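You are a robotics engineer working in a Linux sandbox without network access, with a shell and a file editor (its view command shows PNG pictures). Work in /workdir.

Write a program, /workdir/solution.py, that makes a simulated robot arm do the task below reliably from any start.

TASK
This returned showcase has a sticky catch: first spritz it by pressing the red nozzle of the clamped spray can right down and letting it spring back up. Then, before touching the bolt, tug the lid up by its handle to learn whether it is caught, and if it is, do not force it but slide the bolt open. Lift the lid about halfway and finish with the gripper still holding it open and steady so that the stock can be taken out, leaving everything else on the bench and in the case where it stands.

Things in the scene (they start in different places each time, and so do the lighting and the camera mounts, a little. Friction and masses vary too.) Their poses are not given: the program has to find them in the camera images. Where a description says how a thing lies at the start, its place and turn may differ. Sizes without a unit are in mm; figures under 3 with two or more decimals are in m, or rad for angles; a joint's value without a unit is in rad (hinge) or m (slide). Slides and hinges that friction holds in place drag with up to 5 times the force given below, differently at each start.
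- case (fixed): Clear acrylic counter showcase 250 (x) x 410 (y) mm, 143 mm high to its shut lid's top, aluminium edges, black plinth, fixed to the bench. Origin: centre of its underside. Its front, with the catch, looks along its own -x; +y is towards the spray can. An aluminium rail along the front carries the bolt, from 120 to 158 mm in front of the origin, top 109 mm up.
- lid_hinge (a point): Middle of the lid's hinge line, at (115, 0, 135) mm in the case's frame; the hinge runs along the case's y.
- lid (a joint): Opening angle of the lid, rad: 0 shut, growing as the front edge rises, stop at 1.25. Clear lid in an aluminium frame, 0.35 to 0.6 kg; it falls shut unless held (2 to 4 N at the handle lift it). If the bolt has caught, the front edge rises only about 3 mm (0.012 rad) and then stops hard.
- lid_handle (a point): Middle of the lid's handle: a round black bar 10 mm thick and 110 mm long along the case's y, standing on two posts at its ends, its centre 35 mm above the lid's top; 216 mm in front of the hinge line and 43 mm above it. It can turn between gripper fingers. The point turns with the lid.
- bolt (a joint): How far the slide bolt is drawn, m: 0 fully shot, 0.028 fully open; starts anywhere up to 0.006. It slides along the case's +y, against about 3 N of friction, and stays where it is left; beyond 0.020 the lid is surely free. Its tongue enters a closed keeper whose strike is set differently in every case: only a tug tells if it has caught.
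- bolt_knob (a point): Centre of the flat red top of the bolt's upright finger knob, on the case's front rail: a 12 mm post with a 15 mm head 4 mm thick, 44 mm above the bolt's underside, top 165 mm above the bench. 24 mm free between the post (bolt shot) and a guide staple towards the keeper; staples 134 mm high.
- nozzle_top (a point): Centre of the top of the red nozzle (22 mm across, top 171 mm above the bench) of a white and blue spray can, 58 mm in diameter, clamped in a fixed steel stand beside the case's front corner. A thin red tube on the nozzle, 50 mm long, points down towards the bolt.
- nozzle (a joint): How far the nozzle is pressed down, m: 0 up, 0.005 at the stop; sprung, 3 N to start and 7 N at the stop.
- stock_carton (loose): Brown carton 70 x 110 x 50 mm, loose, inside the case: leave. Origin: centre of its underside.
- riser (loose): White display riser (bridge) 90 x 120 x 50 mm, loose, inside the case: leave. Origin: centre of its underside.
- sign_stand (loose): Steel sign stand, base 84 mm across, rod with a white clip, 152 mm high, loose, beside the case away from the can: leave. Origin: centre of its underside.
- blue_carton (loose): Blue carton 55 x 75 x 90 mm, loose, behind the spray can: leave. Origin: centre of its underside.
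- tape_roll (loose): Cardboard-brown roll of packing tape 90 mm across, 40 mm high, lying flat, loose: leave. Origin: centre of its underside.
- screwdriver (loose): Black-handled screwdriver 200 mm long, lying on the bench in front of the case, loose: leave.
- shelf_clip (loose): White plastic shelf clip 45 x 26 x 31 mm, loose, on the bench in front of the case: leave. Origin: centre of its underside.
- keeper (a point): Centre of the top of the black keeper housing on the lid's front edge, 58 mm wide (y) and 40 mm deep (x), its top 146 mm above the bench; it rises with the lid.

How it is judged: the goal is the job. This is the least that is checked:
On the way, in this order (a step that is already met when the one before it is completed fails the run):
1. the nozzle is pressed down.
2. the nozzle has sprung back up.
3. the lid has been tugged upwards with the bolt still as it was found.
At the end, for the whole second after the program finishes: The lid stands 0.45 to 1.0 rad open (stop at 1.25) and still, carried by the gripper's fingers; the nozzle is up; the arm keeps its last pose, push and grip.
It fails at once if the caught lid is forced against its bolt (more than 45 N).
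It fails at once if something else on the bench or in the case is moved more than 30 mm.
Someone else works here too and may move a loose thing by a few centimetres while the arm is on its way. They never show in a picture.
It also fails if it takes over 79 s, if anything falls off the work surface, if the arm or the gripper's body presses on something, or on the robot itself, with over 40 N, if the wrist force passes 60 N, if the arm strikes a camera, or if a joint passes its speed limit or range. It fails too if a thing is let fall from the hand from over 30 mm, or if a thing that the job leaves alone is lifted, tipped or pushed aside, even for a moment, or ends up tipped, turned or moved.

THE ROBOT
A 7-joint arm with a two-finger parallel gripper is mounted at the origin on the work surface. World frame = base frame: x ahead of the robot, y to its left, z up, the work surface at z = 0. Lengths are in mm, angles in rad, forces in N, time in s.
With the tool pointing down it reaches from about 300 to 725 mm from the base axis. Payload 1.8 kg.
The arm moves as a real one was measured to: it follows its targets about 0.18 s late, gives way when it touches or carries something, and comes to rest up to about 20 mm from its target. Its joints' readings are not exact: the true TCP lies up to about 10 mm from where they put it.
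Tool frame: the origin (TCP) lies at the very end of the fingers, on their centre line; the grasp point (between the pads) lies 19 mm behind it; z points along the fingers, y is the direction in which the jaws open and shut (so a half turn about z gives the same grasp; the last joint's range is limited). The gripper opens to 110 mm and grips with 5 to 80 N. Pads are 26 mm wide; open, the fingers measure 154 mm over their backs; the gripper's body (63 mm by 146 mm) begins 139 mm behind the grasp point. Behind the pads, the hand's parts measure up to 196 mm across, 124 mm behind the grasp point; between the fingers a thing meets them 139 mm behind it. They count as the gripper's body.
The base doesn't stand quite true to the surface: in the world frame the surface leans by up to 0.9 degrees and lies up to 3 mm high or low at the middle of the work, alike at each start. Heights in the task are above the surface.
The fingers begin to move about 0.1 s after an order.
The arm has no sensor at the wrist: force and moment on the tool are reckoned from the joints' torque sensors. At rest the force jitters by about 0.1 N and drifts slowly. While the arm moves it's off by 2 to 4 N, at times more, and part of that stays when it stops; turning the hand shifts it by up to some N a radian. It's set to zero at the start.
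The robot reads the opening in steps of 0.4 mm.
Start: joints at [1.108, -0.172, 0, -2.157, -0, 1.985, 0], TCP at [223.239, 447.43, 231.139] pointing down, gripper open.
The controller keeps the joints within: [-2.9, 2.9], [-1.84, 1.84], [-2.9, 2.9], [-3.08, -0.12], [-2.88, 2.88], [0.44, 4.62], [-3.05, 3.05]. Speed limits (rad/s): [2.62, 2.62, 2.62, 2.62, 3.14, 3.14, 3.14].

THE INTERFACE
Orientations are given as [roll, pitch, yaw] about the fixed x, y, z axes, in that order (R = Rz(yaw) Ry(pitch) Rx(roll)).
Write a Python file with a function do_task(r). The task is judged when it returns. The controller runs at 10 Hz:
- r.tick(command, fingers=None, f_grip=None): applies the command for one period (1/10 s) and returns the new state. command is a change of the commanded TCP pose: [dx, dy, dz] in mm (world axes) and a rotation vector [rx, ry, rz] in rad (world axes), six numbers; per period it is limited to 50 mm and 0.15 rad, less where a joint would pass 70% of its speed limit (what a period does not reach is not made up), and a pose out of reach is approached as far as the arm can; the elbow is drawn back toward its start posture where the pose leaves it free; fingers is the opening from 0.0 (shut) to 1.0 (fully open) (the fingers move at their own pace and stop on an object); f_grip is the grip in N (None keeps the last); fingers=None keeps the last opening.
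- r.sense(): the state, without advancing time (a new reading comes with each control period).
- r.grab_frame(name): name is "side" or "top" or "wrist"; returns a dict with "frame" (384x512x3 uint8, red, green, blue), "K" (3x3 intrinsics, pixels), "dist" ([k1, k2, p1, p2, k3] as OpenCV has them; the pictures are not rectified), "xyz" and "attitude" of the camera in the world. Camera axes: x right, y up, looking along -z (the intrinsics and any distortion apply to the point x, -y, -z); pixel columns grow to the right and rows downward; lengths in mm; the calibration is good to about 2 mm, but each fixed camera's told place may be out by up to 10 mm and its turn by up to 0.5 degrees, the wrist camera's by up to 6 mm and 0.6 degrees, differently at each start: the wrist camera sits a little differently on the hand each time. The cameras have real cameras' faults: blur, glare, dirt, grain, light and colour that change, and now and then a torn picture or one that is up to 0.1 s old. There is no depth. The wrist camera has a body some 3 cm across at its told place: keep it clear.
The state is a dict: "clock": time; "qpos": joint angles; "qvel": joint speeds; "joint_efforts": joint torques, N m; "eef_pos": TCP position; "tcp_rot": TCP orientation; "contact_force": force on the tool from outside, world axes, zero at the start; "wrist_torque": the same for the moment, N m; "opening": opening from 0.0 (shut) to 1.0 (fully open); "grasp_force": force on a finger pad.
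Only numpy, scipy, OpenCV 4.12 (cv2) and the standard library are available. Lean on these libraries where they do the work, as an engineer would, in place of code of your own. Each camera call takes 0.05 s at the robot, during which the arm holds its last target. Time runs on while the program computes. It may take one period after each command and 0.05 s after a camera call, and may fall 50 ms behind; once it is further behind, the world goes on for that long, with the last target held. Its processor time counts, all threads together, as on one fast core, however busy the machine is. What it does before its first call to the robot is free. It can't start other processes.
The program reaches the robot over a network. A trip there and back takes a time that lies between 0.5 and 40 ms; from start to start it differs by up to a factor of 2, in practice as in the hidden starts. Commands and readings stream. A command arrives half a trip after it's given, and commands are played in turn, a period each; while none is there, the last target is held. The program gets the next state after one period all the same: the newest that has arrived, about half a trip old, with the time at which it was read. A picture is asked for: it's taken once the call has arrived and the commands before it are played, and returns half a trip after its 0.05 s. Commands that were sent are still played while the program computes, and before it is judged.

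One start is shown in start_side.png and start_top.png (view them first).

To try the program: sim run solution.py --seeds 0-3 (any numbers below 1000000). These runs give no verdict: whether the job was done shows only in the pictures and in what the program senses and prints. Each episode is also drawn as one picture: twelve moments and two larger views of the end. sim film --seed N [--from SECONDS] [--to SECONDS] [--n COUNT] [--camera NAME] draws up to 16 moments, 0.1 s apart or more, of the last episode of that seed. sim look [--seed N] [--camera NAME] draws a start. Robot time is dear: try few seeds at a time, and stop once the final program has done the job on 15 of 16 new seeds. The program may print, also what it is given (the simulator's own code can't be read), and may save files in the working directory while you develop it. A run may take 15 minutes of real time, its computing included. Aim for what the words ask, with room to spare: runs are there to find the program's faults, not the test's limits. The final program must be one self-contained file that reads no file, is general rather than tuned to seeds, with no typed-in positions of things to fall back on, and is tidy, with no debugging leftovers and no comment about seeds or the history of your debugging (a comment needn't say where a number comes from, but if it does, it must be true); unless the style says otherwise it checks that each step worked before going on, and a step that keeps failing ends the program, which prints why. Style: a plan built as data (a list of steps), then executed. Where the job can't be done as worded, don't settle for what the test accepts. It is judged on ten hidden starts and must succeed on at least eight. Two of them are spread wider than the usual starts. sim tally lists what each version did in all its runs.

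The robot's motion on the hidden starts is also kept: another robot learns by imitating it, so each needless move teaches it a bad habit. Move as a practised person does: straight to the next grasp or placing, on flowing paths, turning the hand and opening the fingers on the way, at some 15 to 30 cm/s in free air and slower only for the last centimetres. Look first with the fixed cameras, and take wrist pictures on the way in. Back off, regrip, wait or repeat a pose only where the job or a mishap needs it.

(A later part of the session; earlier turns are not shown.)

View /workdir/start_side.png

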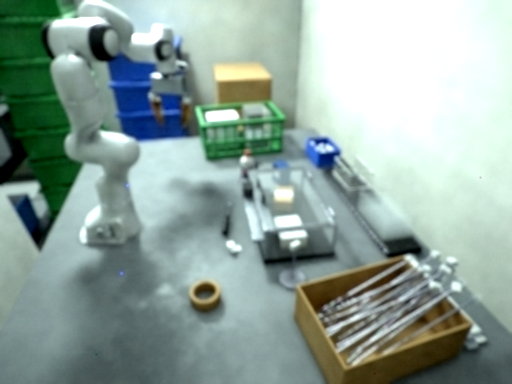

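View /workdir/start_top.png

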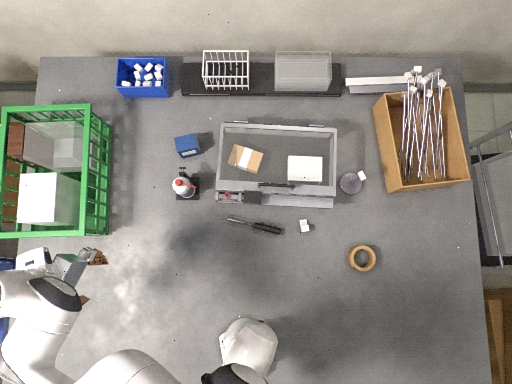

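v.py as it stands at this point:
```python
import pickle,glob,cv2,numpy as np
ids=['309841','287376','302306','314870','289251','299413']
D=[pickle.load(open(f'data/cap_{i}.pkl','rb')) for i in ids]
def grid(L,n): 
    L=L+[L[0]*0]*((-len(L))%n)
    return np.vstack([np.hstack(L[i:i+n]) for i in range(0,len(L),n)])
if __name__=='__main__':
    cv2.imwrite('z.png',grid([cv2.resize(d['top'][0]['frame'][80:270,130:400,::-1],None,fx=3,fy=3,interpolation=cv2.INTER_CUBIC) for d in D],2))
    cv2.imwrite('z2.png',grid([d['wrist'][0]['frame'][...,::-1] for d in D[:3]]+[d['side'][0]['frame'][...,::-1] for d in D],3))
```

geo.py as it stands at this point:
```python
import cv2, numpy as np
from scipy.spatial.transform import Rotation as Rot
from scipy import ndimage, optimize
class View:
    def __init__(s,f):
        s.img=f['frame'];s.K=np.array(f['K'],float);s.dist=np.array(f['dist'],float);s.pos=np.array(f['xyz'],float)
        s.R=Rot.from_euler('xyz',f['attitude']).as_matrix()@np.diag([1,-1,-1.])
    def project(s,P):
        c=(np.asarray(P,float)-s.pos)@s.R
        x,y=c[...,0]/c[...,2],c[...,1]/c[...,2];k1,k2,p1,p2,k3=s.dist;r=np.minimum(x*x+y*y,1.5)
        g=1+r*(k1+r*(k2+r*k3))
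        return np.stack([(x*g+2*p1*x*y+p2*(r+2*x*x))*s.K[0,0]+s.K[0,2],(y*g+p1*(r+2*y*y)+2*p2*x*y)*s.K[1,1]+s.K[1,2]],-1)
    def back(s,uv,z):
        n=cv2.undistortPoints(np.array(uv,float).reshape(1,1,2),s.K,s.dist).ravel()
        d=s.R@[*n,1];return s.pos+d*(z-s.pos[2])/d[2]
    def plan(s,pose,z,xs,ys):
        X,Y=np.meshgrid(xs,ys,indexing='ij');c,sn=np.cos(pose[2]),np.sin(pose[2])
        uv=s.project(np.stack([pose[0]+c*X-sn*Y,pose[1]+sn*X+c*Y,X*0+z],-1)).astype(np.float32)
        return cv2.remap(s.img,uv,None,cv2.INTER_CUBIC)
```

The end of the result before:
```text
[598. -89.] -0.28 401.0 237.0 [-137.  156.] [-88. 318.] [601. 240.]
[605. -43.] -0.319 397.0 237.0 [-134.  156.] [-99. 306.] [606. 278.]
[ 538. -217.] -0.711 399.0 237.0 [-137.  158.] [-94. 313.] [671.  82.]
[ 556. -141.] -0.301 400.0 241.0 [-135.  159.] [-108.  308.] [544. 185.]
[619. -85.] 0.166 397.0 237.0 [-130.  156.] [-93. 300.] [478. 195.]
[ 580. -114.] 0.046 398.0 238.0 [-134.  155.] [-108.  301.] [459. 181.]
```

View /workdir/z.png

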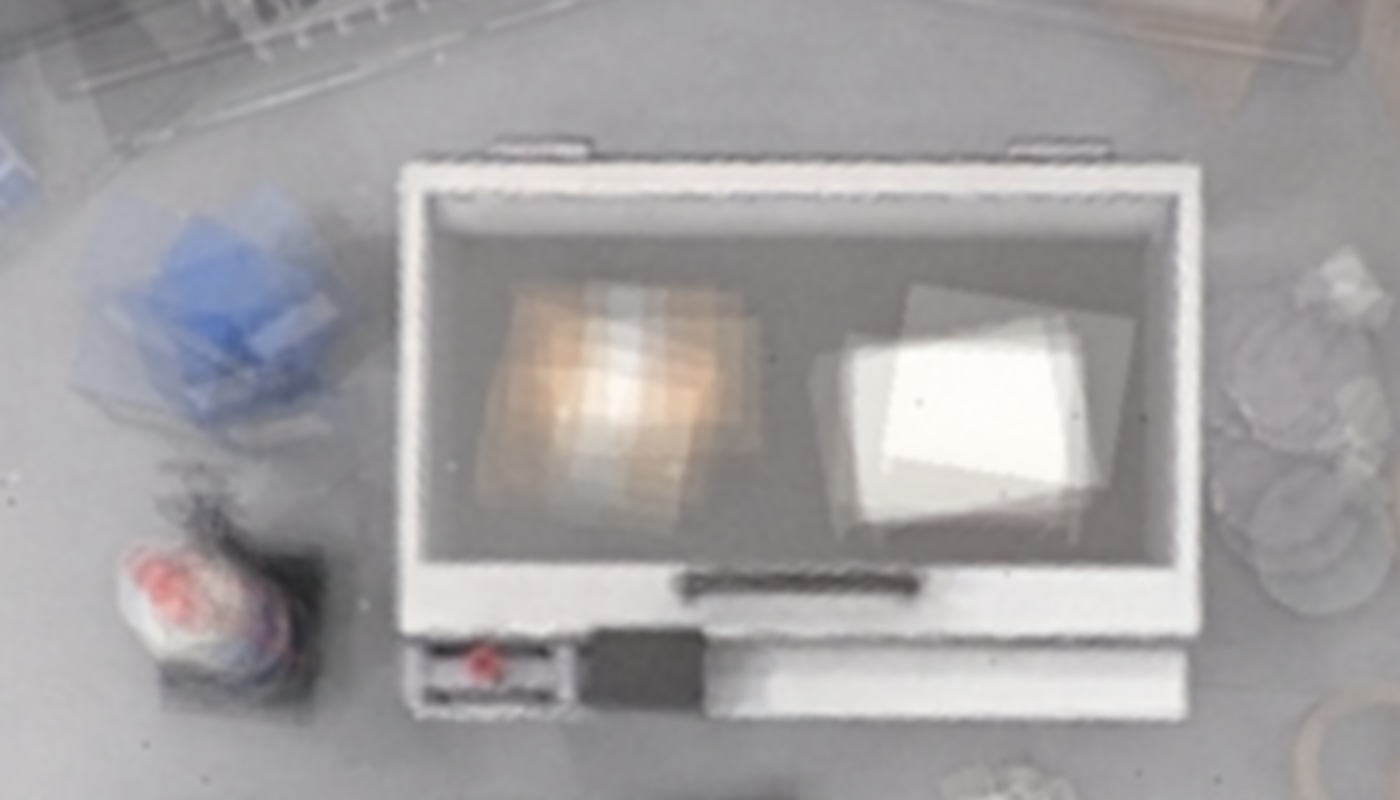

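```bash
cd /workdir; cat > coarse.py <<'E'
def bandpass(a): return cv2.GaussianBlur(a,(0,0),0.8)-cv2.GaussianBlur(a,(0,0),3)
def coarse(V):
    mm=4.;xs=np.arange(150,1050,mm);ys=np.arange(-700,600,mm)
    g=np.log(V.plan([0,0,0],143,xs,ys).astype(np.float32).mean(2)+10)
    g=np.tanh(bandpass(g)/0.08)
    n=66;X,Y=np.meshgrid(*[np.arange(-n,n+1)*mm]*2,indexing='ij')
    T=np.full(X.shape,0.4,np.float32)
    for x0,x1,y0,y1,v in [(-158,120,-200,200,1),(-83,106,-186,186,0.2),(-156,-116,49,107,-.3),(-150,-120,107,190,.4),(-98,-88,-58,58,0)]:
        T[(X>x0)&(X<x1)&(Y>y0)&(Y<y1)]=v
    T=bandpass(T);best=[]
    for yaw in np.arange(-1.6,1.6,0.04):
        t=cv2.warpAffine(T,cv2.getRotationMatrix2D((n,n),np.degrees(yaw),1),T.shape)
        _,s,_,l=cv2.minMaxLoc(cv2.matchTemplate(g,t,cv2.TM_CCORR))
        best.append((s/np.abs(t).sum(),xs[l[1]+n],ys[l[0]+n],yaw))
    b=max(best)
    return b,max(x[0] for x in best if abs(x[3]-b[3])>0.2)
E
cat > t.py <<'E'
from v import *;from geo import *;import time
exec(open('coarse.py').read())
for d in D:
    t=time.process_time();print(coarse(View(d['top'][0])),time.process_time()-t)
E
python3 t.py
cat geo.py coarse.py > ex.py; cat >> ex.py <<'E'
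import pickle
def do_task(r):
    cv2.setNumThreads(1)
    f=r.grab_frame('top');(s,x,y,yaw),_=coarse(View(f))
    fr=[('top',f,r.sense()),('start',r.grab_frame('wrist'),r.sense())];log=[]
    st=r.sense();cmd=np.array([*st['eef_pos'],st['tcp_rot'][2]])
    def W(p): return np.array([x+np.cos(yaw)*p[0]-np.sin(yaw)*p[1],y+np.sin(yaw)*p[0]+np.cos(yaw)*p[1],p[2],yaw+np.pi/2])
    for name,p,fi,n in [('noz',(-100,308,225),0,16),('han',(-101,0,225),.45,18),('knob',(-137,156,205),.4,12)]:
        a=cmd.copy();b=W(p)
        for i in range(1,n+11):
            u=min(i/n,1);u=u**3*(10-15*u+6*u*u);new=a+(b-a)*u;d=new-cmd;cmd=new
            st=r.tick([*d[:3],0,0,d[3]],fi,20);log.append((cmd,st))
            if i in(n-6,n-2,n+10): fr.append((name,r.grab_frame('wrist'),r.sense()))
    for ax in (0,1,2):
      for sg in (1,-1):
        for i in range(10):
            d=np.zeros(4);d[ax]=sg*1.5*(i<8);cmd=cmd+d;log.append((cmd,r.tick([*d[:3],0,0,0])))
    pickle.dump((fr,log),open('data/ex_%d.pkl'%int(f['xyz'][0]*1000),'wb'))
E
```

```text
((np.float32(0.5996021), np.float64(598.0), np.float64(-88.0), np.float64(-0.2799999999999989)), np.float32(0.19468506)) 0.10625350999999994
((np.float32(0.514357), np.float64(606.0), np.float64(-44.0), np.float64(-0.31999999999999895)), np.float32(0.19701342)) 0.07923903099999996
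((np.float32(0.5881001), np.float64(538.0), np.float64(-216.0), np.float64(-0.7199999999999993)), np.float32(0.19411708)) 0.07720250900000014
((np.float32(0.58116156), np.float64(558.0), np.float64(-136.0), np.float64(-0.31999999999999895)), np.float32(0.19120394)) 0.07914232099999996
((np.float32(0.5567983), np.float64(622.0), np.float64(-84.0), np.float64(0.16000000000000147)), np.float32(0.21903907)) 0.0769394200000002
((np.float32(0.50566643), np.float64(582.0), np.float64(-116.0), np.float64(0.04000000000000137)), np.float32(0.19020781)) 0.07567524900000011
```

```bash
cd /workdir; sim run ex.py --seeds 1-2; cat > t.py <<'E'
from v import *;from geo import *
np.set_printoptions(suppress=True,linewidth=200)
L=[]
for i in ids[1:3]:
    fr,log=pickle.load(open(f'data/ex_{i}.pkl','rb'))
    L+=[f['frame'][...,::-1] for n,f,s in fr[2:]]
    for c,s in log[::1 if i==ids[1] else 4]: print(round(s['clock'],2),c[:3].round(1),(s['eef_pos']-c[:3]).round(1),(Rot.from_euler('xyz',s['tcp_rot'])*Rot.from_euler('xyz',[np.pi,0,c[3]]).inv()).as_rotvec().round(3),s['contact_force'].round(1),round(s['opening'],2))
cv2.imwrite('z.png',grid(L[:9],3));cv2.imwrite('z2.png',grid(L[9:],3))
E
python3 t.py
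```

View /workdir/z.png

View /workdir/z2.png

```text
seed 1: ran (15.47 s)
  peaks (forces smoothed over 0.04 s; joint_speed as a share of its limit): {'wrist_N': 2.65, 'joint_speed': 0.33}
seed 2: ran (15.47 s)
  peaks (forces smoothed over 0.04 s; joint_speed as a share of its limit): {'wrist_N': 2.91, 'joint_speed': 0.29}
seed 1 drawn, picture: /workdir/pics/film_8_1.png
seed 2 drawn, picture: /workdir/pics/film_8_2.png
2 run
0.2 [224.1 447.1 230. ] [-0.9  0.4  0. ] [-0.002  0.001 -0.   ] [-0.1 -0.  -0.1] 1.0
0.3 [229.4 444.8 229.9] [-6.2  2.7  0.1] [-0.002  0.001 -0.002] [-0.1 -0.  -0.1] 0.76
0.4 [242.  439.3 229.8] [-18.4   8.    0.2] [-0.002  0.001 -0.008] [-0.6  0.5 -0.1] 0.4
0.5 [263.1 430.1 229.5] [-35.8  15.3   0.5] [-0.001  0.002 -0.017] [-1.7  1.5  0.5] 0.08
0.6 [292.5 417.3 229.1] [-54.3  22.3   0.5] [-0.001  0.004 -0.024] [-1.4  1.6 -0.7] 0.01
0.7 [329.1 401.4 228.6] [-70.7  26.8  -0.1] [-0.001  0.008 -0.03 ] [-2.6  0.8 -1.3] 0.0
0.8 [371.  383.1 228.1] [-82.9  29.3  -0.3] [ 0.     0.01  -0.035] [-1.8  1.1 -0.6] 0.0
0.9 [415.6 363.7 227.5] [-90.4  30.7   0.4] [ 0.005  0.012 -0.039] [-0.7  2.   0.5] 0.0
1.0 [460.2 344.2 226.9] [-92.1  29.9   1.5] [ 0.009  0.008 -0.042] [-1.   0.6  0.6] 0.0
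1.1 [502.1 326.  226.4] [-87.6  26.3   2.3] [ 0.009 -0.003 -0.041] [ 0.5  0.3 -0.8] 0.0
1.26 [538.7 310.  225.9] [-56.   12.1   1.5] [ 0.012 -0.018 -0.037] [ 2.8 -0.3  0.2] 0.0
1.36 [568.1 297.2 225.5] [-56.   12.5  -0.8] [ 0.009 -0.02  -0.037] [-0.5  0.8  0. ] 0.0
1.46 [589.2 288.  225.2] [-51.   11.8  -1.7] [ 0.007 -0.019 -0.032] [-0.7  1.5 -0.6] 0.0
1.56 [601.8 282.5 225.1] [-38.5   7.6  -1.9] [ 0.005 -0.018 -0.027] [1.4 1.5 0.4] 0.0
1.71 [607.1 280.2 225. ] [-14.5  -2.7  -3.5] [-0.    -0.018 -0.021] [ 1.7 -0.3  0.2] 0.0
1.81 [608.  279.8 225. ] [-5.1 -6.3 -5.4] [-0.005 -0.017 -0.019] [ 0.1  0.6 -0.7] 0.0
1.91 [608.  279.8 225. ] [-0.4 -6.2 -6.3] [-0.007 -0.016 -0.017] [ 0.7 -0.2  0.3] 0.0
2.01 [608.  279.8 225. ] [ 0.6 -3.5 -6.3] [-0.006 -0.015 -0.014] [0.9 0.8 0.7] 0.0
2.11 [608.  279.8 225. ] [ 0.1 -0.7 -5.6] [-0.003 -0.013 -0.011] [ 0.7  0.5 -0.4] 0.0
2.21 [608.  279.8 225. ] [-0.3  1.  -4.9] [ 0.001 -0.012 -0.008] [ 0.4  0.2 -0.9] 0.0
2.31 [608.  279.8 225. ] [-0.3  1.8 -4.7] [ 0.004 -0.011 -0.008] [ 0.3  0.7 -0.7] 0.0
2.41 [608.  279.8 225. ] [-0.3  2.2 -4.7] [ 0.006 -0.01  -0.008] [ 0.4  1.1 -1. ] 0.0
2.51 [608.  279.8 225. ] [-0.4  2.5 -4.9] [ 0.009 -0.008 -0.008] [-0.1  1.1 -1.1] 0.0
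2.61 [608.  279.8 225. ] [-0.6  3.1 -5.1] [ 0.011 -0.007 -0.008] [ 0.1  1.2 -1.1] 0.0
2.71 [608.  279.8 225. ] [-0.7  3.6 -5.2] [ 0.013 -0.006 -0.007] [ 0.1  1.1 -0.8] 0.0
2.81 [608.  279.8 225. ] [-0.7  3.9 -5.3] [ 0.014 -0.006 -0.005] [ 0.1  1.3 -1. ] 0.0
2.96 [607.8 279.4 225. ] [-0.5  4.4 -5.4] [ 0.015 -0.005 -0.004] [-0.4  1.2 -0.9] 0.0
3.06 [606.8 276.5 225. ] [ 0.5  7.2 -5.5] [ 0.015 -0.005 -0.003] [-0.   1.3 -0.5] 0.24
3.16 [604.5 269.5 225. ] [ 3.2 13.4 -5.7] [ 0.014 -0.005 -0.002] [ 0.   1.7 -0.8] 0.42
3.26 [600.5 257.5 225. ] [ 8.3 22.7 -5.9] [ 0.012 -0.005 -0.004] [ 0.5  2.  -0.6] 0.45
3.36 [594.8 240.4 225. ] [15.9 33.8 -6.1] [ 0.009 -0.006 -0.01 ] [0.2 3.1 0. ] 0.45
3.46 [587.4 218.5 225. ] [22.4 43.9 -6.9] [ 0.004 -0.001 -0.014] [1.2 2.3 0.8] 0.45
3.56 [578.8 192.7 225. ] [26.5 51.7 -7.3] [-0.002  0.008 -0.016] [ 1.6  3.  -0.5] 0.45
3.66 [569.2 164.  225. ] [28.8 56.8 -6.5] [-0.006  0.019 -0.017] [ 0.6  2.7 -0.7] 0.45
3.76 [559.  133.8 225. ] [31.  59.5 -4.7] [-0.007  0.024 -0.017] [ 0.8  3.5 -1.8] 0.45
3.86 [548.9 103.6 225. ] [32.1 59.  -2.8] [-0.008  0.026 -0.018] [0.9 1.3 0.6] 0.45
3.96 [539.3  74.9 225. ] [31.2 55.4 -1.4] [-0.007  0.027 -0.019] [ 0.3  1.3 -0.1] 0.45
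4.06 [530.7  49.1 225. ] [28.4 49.3 -0.6] [-0.006  0.029 -0.02 ] [ 1.1  0.9 -0.8] 0.45
4.21 [523.3  27.2 225. ] [18.6 29.9 -0.2] [-0.002  0.031 -0.023] [ 0.7 -0.8 -1.5] 0.45
4.31 [517.6  10.1 225. ] [15.1 28.9 -0.1] [ 0.001  0.031 -0.022] [ 1.1  1.2 -0.7] 0.45
4.41 [513.6  -1.9 225. ] [11.4 25.5 -0.5] [ 0.002  0.031 -0.02 ] [ 0.6  1.3 -0.2] 0.45
4.51 [511.3  -8.9 225. ] [ 7.4 18.7 -1.1] [ 0.003  0.031 -0.019] [ 0.9  0.  -1. ] 0.45
4.67 [510.3 -11.8 225. ] [ 1.7  6.7 -1.6] [ 0.006  0.031 -0.02 ] [ 0.3  0.7 -0.1] 0.45
4.77 [510.1 -12.2 225. ] [-0.2  3.7 -1.6] [ 0.008  0.03  -0.02 ] [0.6 1.7 0.3] 0.45
4.87 [510.1 -12.2 225. ] [-1.1  2.5 -1.8] [ 0.008  0.03  -0.019] [1.4 1.2 0.7] 0.45
4.97 [510.1 -12.2 225. ] [-1.3  2.3 -2.1] [ 0.008  0.03  -0.019] [1.3 0.9 0.4] 0.45
5.07 [510.1 -12.2 225. ] [-1.4  2.5 -2.3] [ 0.007  0.03  -0.018] [1.2 1.  0.7] 0.45
5.17 [510.1 -12.2 225. ] [-1.5  2.7 -2.4] [ 0.006  0.03  -0.018] [1.2 1.5 1.1] 0.45
5.27 [510.1 -12.2 225. ] [-1.5  2.7 -2.3] [ 0.006  0.029 -0.017] [1.2 1.7 1.2] 0.45
5.37 [510.1 -12.2 225. ] [-1.5  2.4 -2.2] [ 0.005  0.029 -0.017] [1.2 1.6 1.4] 0.45
5.47 [510.1 -12.2 225. ] [-1.5  2.1 -2.2] [ 0.004  0.029 -0.017] [0.9 1.3 1.4] 0.45
5.57 [510.1 -12.2 225. ] [-1.6  1.8 -2.1] [ 0.003  0.029 -0.017] [1.1 1.4 1.3] 0.45
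5.67 [510.1 -12.2 225. ] [-1.6  1.6 -2.1] [ 0.002  0.029 -0.016] [0.5 1.3 1.2] 0.45
5.77 [510.1 -12.2 225. ] [-1.6  1.4 -2.1] [ 0.002  0.029 -0.016] [0.5 1.2 1.3] 0.45
5.92 [510.2 -11.4 224.9] [-1.7  0.3 -2. ] [ 0.001  0.029 -0.016] [0.4 1.1 1.1] 0.45
6.02 [510.7  -6.6 224.3] [-2.2 -4.5 -1.4] [ 0.     0.029 -0.016] [0.3 1.1 1. ] 0.41
6.12 [511.7   4.3 222.9] [ -3.1 -14.1  -0.1] [-0.001  0.028 -0.013] [0.3 0.3 0.6] 0.4
6.22 [513.3  21.2 220.8] [ -4.4 -26.5   1.8] [-0.002  0.027 -0.004] [-0.2 -0.3  0.4] 0.4
6.32 [515.3  43.  218.1] [ -6.  -38.9   4. ] [-0.004  0.025  0.009] [ 0.   0.1 -0.2] 0.4
6.42 [517.6  67.5 215. ] [ -7.7 -47.8   6.4] [-0.006  0.022  0.013] [ 0.6 -0.3 -0.1] 0.4
6.57 [519.9  91.9 211.9] [ -9.1 -40.2   6.6] [-0.008  0.018  0.018] [ 1.5  1.9 -0.3] 0.4
6.67 [521.9 113.7 209.2] [-11.3 -42.2   5.9] [-0.009  0.016  0.02 ] [0.5 0.8 1.2] 0.4
6.77 [523.5 130.7 207.1] [-13.  -39.5   3.8] [-0.009  0.015  0.02 ] [0.8 0.1 0.5] 0.4
6.87 [524.5 141.5 205.7] [-13.8 -31.1   1.5] [-0.01   0.015  0.02 ] [ 1.2  1.7 -0.4] 0.4
7.02 [525.  146.4 205.1] [-12.9 -13.8  -1.5] [-0.012  0.015  0.022] [ 1.6  1.1 -0. ] 0.4
7.12 [525.  147.2 205. ] [-11.8  -8.1  -2.7] [-0.012  0.016  0.023] [-0.   0.9  0. ] 0.4
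7.22 [525.  147.2 205. ] [-10.3  -6.3  -3.2] [-0.012  0.016  0.022] [0.1 0.5 0. ] 0.4
7.32 [525.  147.2 205. ] [-9.3 -6.  -3.2] [-0.012  0.016  0.022] [-0.2  0.1  0.3] 0.4
7.42 [525.  147.2 205. ] [-8.9 -5.9 -3. ] [-0.012  0.015  0.022] [-0.6 -0.3  0.3] 0.4
7.52 [525.  147.2 205. ] [-8.7 -5.8 -2.8] [-0.012  0.015  0.022] [-0.8  0.1  0.4] 0.4
7.62 [525.  147.2 205. ] [-8.7 -5.8 -2.7] [-0.012  0.015  0.022] [-0.9  0.6  0.2] 0.4
7.72 [525.  147.2 205. ] [-8.7 -5.8 -2.7] [-0.012  0.015  0.022] [-0.6  0.5  0.4] 0.4
7.82 [525.  147.2 205. ] [-8.7 -5.8 -2.7] [-0.012  0.015  0.022] [-0.5  0.3  0.5] 0.4
7.92 [525.  147.2 205. ] [-8.7 -5.8 -2.7] [-0.012  0.015  0.022] [-0.5  0.2  0.3] 0.4
8.02 [525.  147.2 205. ] [-8.7 -5.8 -2.7] [-0.012  0.015  0.022] [-0.2  0.   0.5] 0.4
8.12 [525.  147.2 205. ] [-8.7 -5.8 -2.7] [-0.012  0.015  0.022] [-0.4  0.1  0.7] 0.4
8.28 [526.5 147.2 205. ] [-10.2  -5.8  -2.7] [-0.012  0.015  0.022] [-0.4  0.1  0.4] 0.4
8.38 [528.  147.2 205. ] [-11.5  -5.8  -2.5] [-0.012  0.014  0.022] [-0.5  0.   0.7] 0.4
8.47 [529.5 147.2 205. ] [-12.2  -5.5  -2.2] [-0.011  0.013  0.022] [-0.5  0.5  0.5] 0.4
8.57 [531.  147.2 205. ] [-12.4  -5.2  -2. ] [-0.011  0.013  0.022] [-0.5  0.3  0.3] 0.4
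8.68 [532.5 147.2 205. ] [-12.4  -5.1  -2. ] [-0.011  0.012  0.021] [-0.6  0.5  0.5] 0.4
8.78 [534.  147.2 205. ] [-12.2  -5.   -2.1] [-0.011  0.012  0.02 ] [-0.2  1.3  0. ] 0.4
8.88 [535.5 147.2 205. ] [-12.   -4.9  -2.3] [-0.01   0.011  0.02 ] [-0.6  1.1  0.9] 0.4
8.97 [537.  147.2 205. ] [-11.8  -4.9  -2.4] [-0.01   0.011  0.019] [-0.7  1.5  0. ] 0.4
9.07 [537.  147.2 205. ] [-10.1  -4.8  -2.5] [-0.01   0.01   0.018] [ 0.2  0.5 -0.2] 0.4
9.18 [537.  147.2 205. ] [-8.8 -4.6 -2.6] [-0.01   0.01   0.018] [0.5 0.1 0.4] 0.4
9.28 [535.5 147.2 205. ] [-6.6 -4.6 -2.8] [-0.01   0.01   0.017] [0.1 0.8 0.1] 0.4
9.38 [534.  147.2 205. ] [-5.  -4.6 -2.9] [-0.01   0.01   0.017] [0.1 0.6 0.5] 0.4
9.47 [532.5 147.2 205. ] [-3.5 -4.6 -2.9] [-0.01   0.01   0.017] [0.2 0.7 0.6] 0.4
9.57 [531.  147.2 205. ] [-2.  -4.6 -2.9] [-0.01   0.01   0.017] [0.2 0.9 0.6] 0.4
9.68 [529.5 147.2 205. ] [-0.5 -4.5 -2.9] [-0.01   0.01   0.017] [0.3 1.  0.5] 0.4
9.78 [528.  147.2 205. ] [ 1.  -4.4 -2.9] [-0.01   0.01   0.018] [-0.2  1.   0.7] 0.4
9.88 [526.5 147.2 205. ] [ 2.4 -4.2 -2.9] [-0.01   0.01   0.018] [-0.4  0.9  0.4] 0.4
9.97 [525.  147.2 205. ] [ 3.8 -3.8 -2.9] [-0.01   0.01   0.019] [-0.4  0.6  0.1] 0.4
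10.07 [525.  147.2 205. ] [ 3.7 -3.4 -2.9] [-0.01  0.01  0.02] [0.  0.4 0.3] 0.4
10.18 [525.  147.2 205. ] [ 3.6 -3.1 -2.9] [-0.01  0.01  0.02] [0.4 0.4 0.5] 0.4
10.28 [525.  148.7 205. ] [ 3.6 -4.4 -2.9] [-0.01   0.01   0.021] [0.4 0.2 0.1] 0.4
10.38 [525.  150.2 205. ] [ 3.5 -5.6 -2.9] [-0.01   0.01   0.021] [0.6 0.1 0.4] 0.4
10.47 [525.  151.7 205. ] [ 3.2 -6.3 -2.9] [-0.01   0.01   0.021] [1.1 0.6 0.6] 0.4
10.57 [525.  153.2 205. ] [ 2.9 -6.5 -2.9] [-0.01   0.01   0.021] [1.  0.7 0.2] 0.4
10.68 [525.  154.7 205. ] [ 2.5 -6.5 -2.9] [-0.01   0.01   0.021] [ 1.2  0.4 -0.1] 0.4
10.78 [525.  156.2 205. ] [ 2.1 -6.6 -2.9] [-0.01   0.01   0.021] [1.3 0.1 0.2] 0.4
10.88 [525.  157.7 205. ] [ 1.7 -6.7 -2.9] [-0.01   0.01   0.021] [2.2 0.6 0.1] 0.4
10.97 [525.  159.2 205. ] [ 1.3 -7.  -2.9] [-0.01  0.01  0.02] [1.9 0.7 0.1] 0.4
11.07 [525.  159.2 205. ] [ 1.  -5.7 -2.9] [-0.01  0.01  0.02] [ 2.1  1.  -0.2] 0.4
11.18 [525.  159.2 205. ] [ 0.7 -4.8 -2.9] [-0.01   0.01   0.021] [ 1.8  0.7 -0.3] 0.4
11.28 [525.  157.7 205. ] [ 0.6 -2.9 -2.9] [-0.01   0.01   0.021] [ 1.4  0.3 -0.6] 0.4
11.38 [525.  156.2 205. ] [ 0.6 -1.4 -2.9] [-0.01   0.01   0.021] [ 1.8  0.3 -0.5] 0.4
11.47 [525.  154.7 205. ] [ 0.6  0.1 -2.9] [-0.01   0.01   0.021] [ 1.6 -0.  -0.4] 0.4
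11.57 [525.  153.2 205. ] [ 0.7  1.2 -2.9] [-0.01  0.01  0.02] [ 1.8  0.3 -0.7] 0.4
11.68 [525.  151.7 205. ] [ 1.   1.7 -2.9] [-0.01   0.01   0.018] [ 1.4  0.2 -0.8] 0.4
11.78 [525.  150.2 205. ] [ 1.4  1.9 -2.9] [-0.01   0.01   0.015] [ 0.9  0.8 -1.4] 0.4
11.88 [525.  148.7 205. ] [ 1.7  2.1 -2.9] [-0.01   0.01   0.013] [ 0.8  0.1 -0.9] 0.4
11.97 [525.  147.2 205. ] [ 2.1  2.4 -2.9] [-0.01   0.01   0.011] [ 0.9  0.3 -0.4] 0.4
12.07 [525.  147.2 205. ] [ 2.4  1.3 -2.9] [-0.01   0.01   0.009] [ 1.1  0.1 -0.1] 0.4
12.18 [525.  147.2 205. ] [ 2.6  0.5 -2.9] [-0.01   0.01   0.007] [ 1.1  0.3 -0.5] 0.4
12.28 [525.  147.2 206.5] [ 2.7  0.3 -4.4] [-0.01   0.01   0.007] [ 0.9  0.5 -0.1] 0.4
12.38 [525.  147.2 208. ] [ 2.7  0.3 -5.9] [-0.01   0.01   0.007] [ 0.9  0.5 -0.2] 0.4
12.47 [525.  147.2 209.5] [ 2.7  0.3 -7.4] [-0.01   0.01   0.007] [ 0.9  0.5 -0. ] 0.4
12.57 [525.  147.2 211. ] [ 2.7  0.3 -8.7] [-0.01   0.009  0.007] [0.7 0.8 0.2] 0.4
12.68 [525.  147.2 212.5] [ 2.9  0.3 -9.4] [-0.009  0.008  0.007] [0.7 1.4 0.6] 0.4
12.78 [525.  147.2 214. ] [ 3.2  0.4 -9.8] [-0.009  0.006  0.007] [-0.1  1.1  0.2] 0.4
12.88 [525.  147.2 215.5] [ 3.5  0.5 -9.9] [-0.008  0.004  0.007] [ 0.4  1.2 -0.2] 0.4
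12.97 [525.  147.2 217. ] [  3.8   0.6 -10.1] [-0.008  0.001  0.007] [ 1.   0.8 -0.3] 0.4
13.07 [525.  147.2 217. ] [ 4.   0.7 -8.8] [-0.007 -0.001  0.007] [ 0.6  0.8 -0.1] 0.4
13.18 [525.  147.2 217. ] [ 4.3  0.7 -7.8] [-0.007 -0.003  0.007] [ 0.3  0.3 -0.2] 0.4
13.28 [525.  147.2 215.5] [ 4.4  0.7 -5.8] [-0.006 -0.003  0.007] [0.4 0.7 0. ] 0.4
13.38 [525.  147.2 214. ] [ 4.4  0.7 -4.3] [-0.006 -0.003  0.007] [0.7 0.8 0.2] 0.4
13.47 [525.  147.2 212.5] [ 4.4  0.7 -2.8] [-0.006 -0.003  0.007] [0.6 0.8 0.2] 0.4
13.57 [525.  147.2 211. ] [ 4.4  0.7 -1.3] [-0.006 -0.003  0.007] [0.6 0.8 0.1] 0.4
13.68 [525.  147.2 209.5] [4.3 0.7 0.2] [-0.006 -0.003  0.007] [0.7 0.8 0.2] 0.4
13.78 [525.  147.2 208. ] [4.  0.7 1.3] [-0.007 -0.003  0.007] [ 1.1  1.2 -0.4] 0.4
13.88 [525.  147.2 206.5] [3.3 0.4 1.9] [-0.007 -0.001  0.007] [ 1.1  1.6 -0.5] 0.4
13.97 [525.  147.2 205. ] [2.2 0.1 2.3] [-0.008  0.001  0.007] [ 0.9  1.5 -0.1] 0.4
14.07 [525.  147.2 205. ] [ 1.1 -0.2  1.1] [-0.008  0.004  0.007] [0.8 1.7 0.2] 0.4
14.18 [525.  147.2 205. ] [ 0.3 -0.4  0.2] [-0.009  0.006  0.007] [1.1 1.5 0.2] 0.4
0.2 [224.3 446.7 230. ] [-1.   0.8  0. ] [-0.002  0.001  0.001] [-0.1 -0.2 -0.2] 1.0
0.6 [302.9 381.6 229.1] [-58.   52.6  -0.8] [-0.003  0.005  0.023] [-1.9  1.6 -0.8] 0.01
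1.0 [495.9 222.1 226.9] [-109.3   89.4   -2.4] [-0.002  0.015  0.04 ] [-0.1 -0.3 -0.8] 0.0
1.46 [644.3  99.3 225.2] [-116.1   80.9    3.2] [ 0.009 -0.011  0.021] [-0.3 -0.2  0.1] 0.0
1.91 [665.9  81.5 225. ] [-53.7  36.2  -6.1] [-0.009 -0.016 -0.014] [ 0.3 -1.1 -0. ] 0.0
2.31 [665.9  81.5 225. ] [-51.1  44.   -4.5] [-0.002 -0.013 -0.003] [-1.1 -1.1  0.5] 0.0
2.71 [665.9  81.5 225. ] [-50.9  45.5  -5.3] [ 0.008 -0.01  -0.003] [-0.4 -1.4  0.4] 0.0
3.16 [658.7  73.3 225. ] [-43.5  54.3  -6. ] [ 0.013 -0.009 -0.   ] [ 0.3 -0.7  0. ] 0.42
3.56 [605.1  12.6 225. ] [-5.9 81.4 -6.6] [-0.003  0.006 -0.017] [ 1.5  1.4 -0.1] 0.45
3.96 [522.9 -80.5 225. ] [-2.1 82.9  0.4] [-0.007  0.036 -0.022] [-0.1 -0.7 -0.2] 0.45
4.41 [ 469.3 -141.2  225. ] [-32.7  62.4   1.9] [ 0.006  0.035 -0.021] [1.6 0.3 0.5] 0.45
4.86 [ 462.1 -149.4  225. ] [-54.1  45.5   0.5] [ 0.015  0.028 -0.019] [ 1.3 -0.8 -0.2] 0.45
5.26 [ 462.1 -149.4  225. ] [-55.3  43.    0.4] [ 0.001  0.028 -0.013] [ 0.7 -0.6  0. ] 0.45
5.66 [ 462.1 -149.4  225. ] [-56.1  41.2   0.9] [-0.005  0.027 -0.012] [-0.3 -0.1  0.7] 0.45
6.11 [ 469.9 -134.8  222.9] [-63.5  28.8   3.4] [-0.004  0.025 -0.011] [-0.3 -0.8  0.4] 0.4
6.57 [511.6 -57.3 211.9] [-80.    9.8   5. ] [-0.003  0.009  0.018] [-0.3 -0.2 -0.6] 0.4
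7.02 [537.5  -9.1 205.1] [-69.1  31.1  -0. ] [-0.009  0.012  0.021] [-0.1 -0.9  0.6] 0.4
7.42 [537.9  -8.4 205. ] [-61.2  38.1  -2.7] [-0.009  0.016  0.021] [-1.2 -0.2  0.2] 0.4
7.82 [537.9  -8.4 205. ] [-60.8  38.1  -2.4] [-0.009  0.015  0.021] [-1.5 -0.2 -0.1] 0.4
8.27 [539.4  -8.4 205. ] [-62.3  38.1  -2.4] [-0.009  0.015  0.02 ] [-1.6 -0.2 -0. ] 0.4
8.67 [545.4  -8.4 205. ] [-65.   38.4  -1.2] [-0.008  0.012  0.02 ] [-0.7 -1.3 -0.1] 0.4
9.07 [549.9  -8.4 205. ] [-63.3  38.8  -1.6] [-0.008  0.012  0.02 ] [-0.2 -0.7 -0.4] 0.4
9.47 [545.4  -8.4 205. ] [-56.8  38.9  -2. ] [-0.007  0.013  0.02 ] [-0.6 -1.5 -0.2] 0.4
9.87 [539.4  -8.4 205. ] [-50.8  39.5  -2. ] [-0.007  0.013  0.02 ] [-0.7 -1.5  0.1] 0.4
10.27 [537.9  -6.9 205. ] [-49.3  38.4  -2. ] [-0.007  0.013  0.02 ] [-0.5 -1.8 -0.6] 0.4
10.67 [537.9  -0.9 205. ] [-49.6  36.6  -2. ] [-0.007  0.013  0.02 ] [ 0.3 -1.2 -0.2] 0.4
11.07 [537.9   3.6 205. ] [-50.   37.5  -2. ] [-0.007  0.013  0.02 ] [ 0.4 -2.4 -0.5] 0.4
11.47 [537.9  -0.9 205. ] [-50.2  43.3  -2. ] [-0.007  0.013  0.02 ] [ 0.1 -1.9  0.2] 0.4
11.87 [537.9  -6.9 205. ] [-49.8  45.   -2. ] [-0.005  0.013  0.01 ] [ 0.8 -0.6  0.4] 0.4
12.27 [537.9  -8.4 206.5] [-49.6  43.2  -3.5] [-0.004  0.013  0.003] [ 0.8 -0.6 -0.2] 0.4
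12.67 [537.9  -8.4 212.5] [-49.2  43.2  -8.1] [-0.004  0.01   0.003] [ 0.1 -1.4 -0.3] 0.4
13.07 [537.9  -8.4 217. ] [-47.9  43.3  -7.7] [-0.003  0.     0.003] [ 0.2 -1.  -1. ] 0.4
13.47 [537.9  -8.4 212.5] [-47.6  43.3  -1.8] [-0.003 -0.003  0.003] [-0.8 -1.3 -0.4] 0.4
13.87 [537.9  -8.4 206.5] [-48.8  43.2   2.9] [-0.003  0.     0.003] [ 0.5 -1.3 -0.4] 0.4
```

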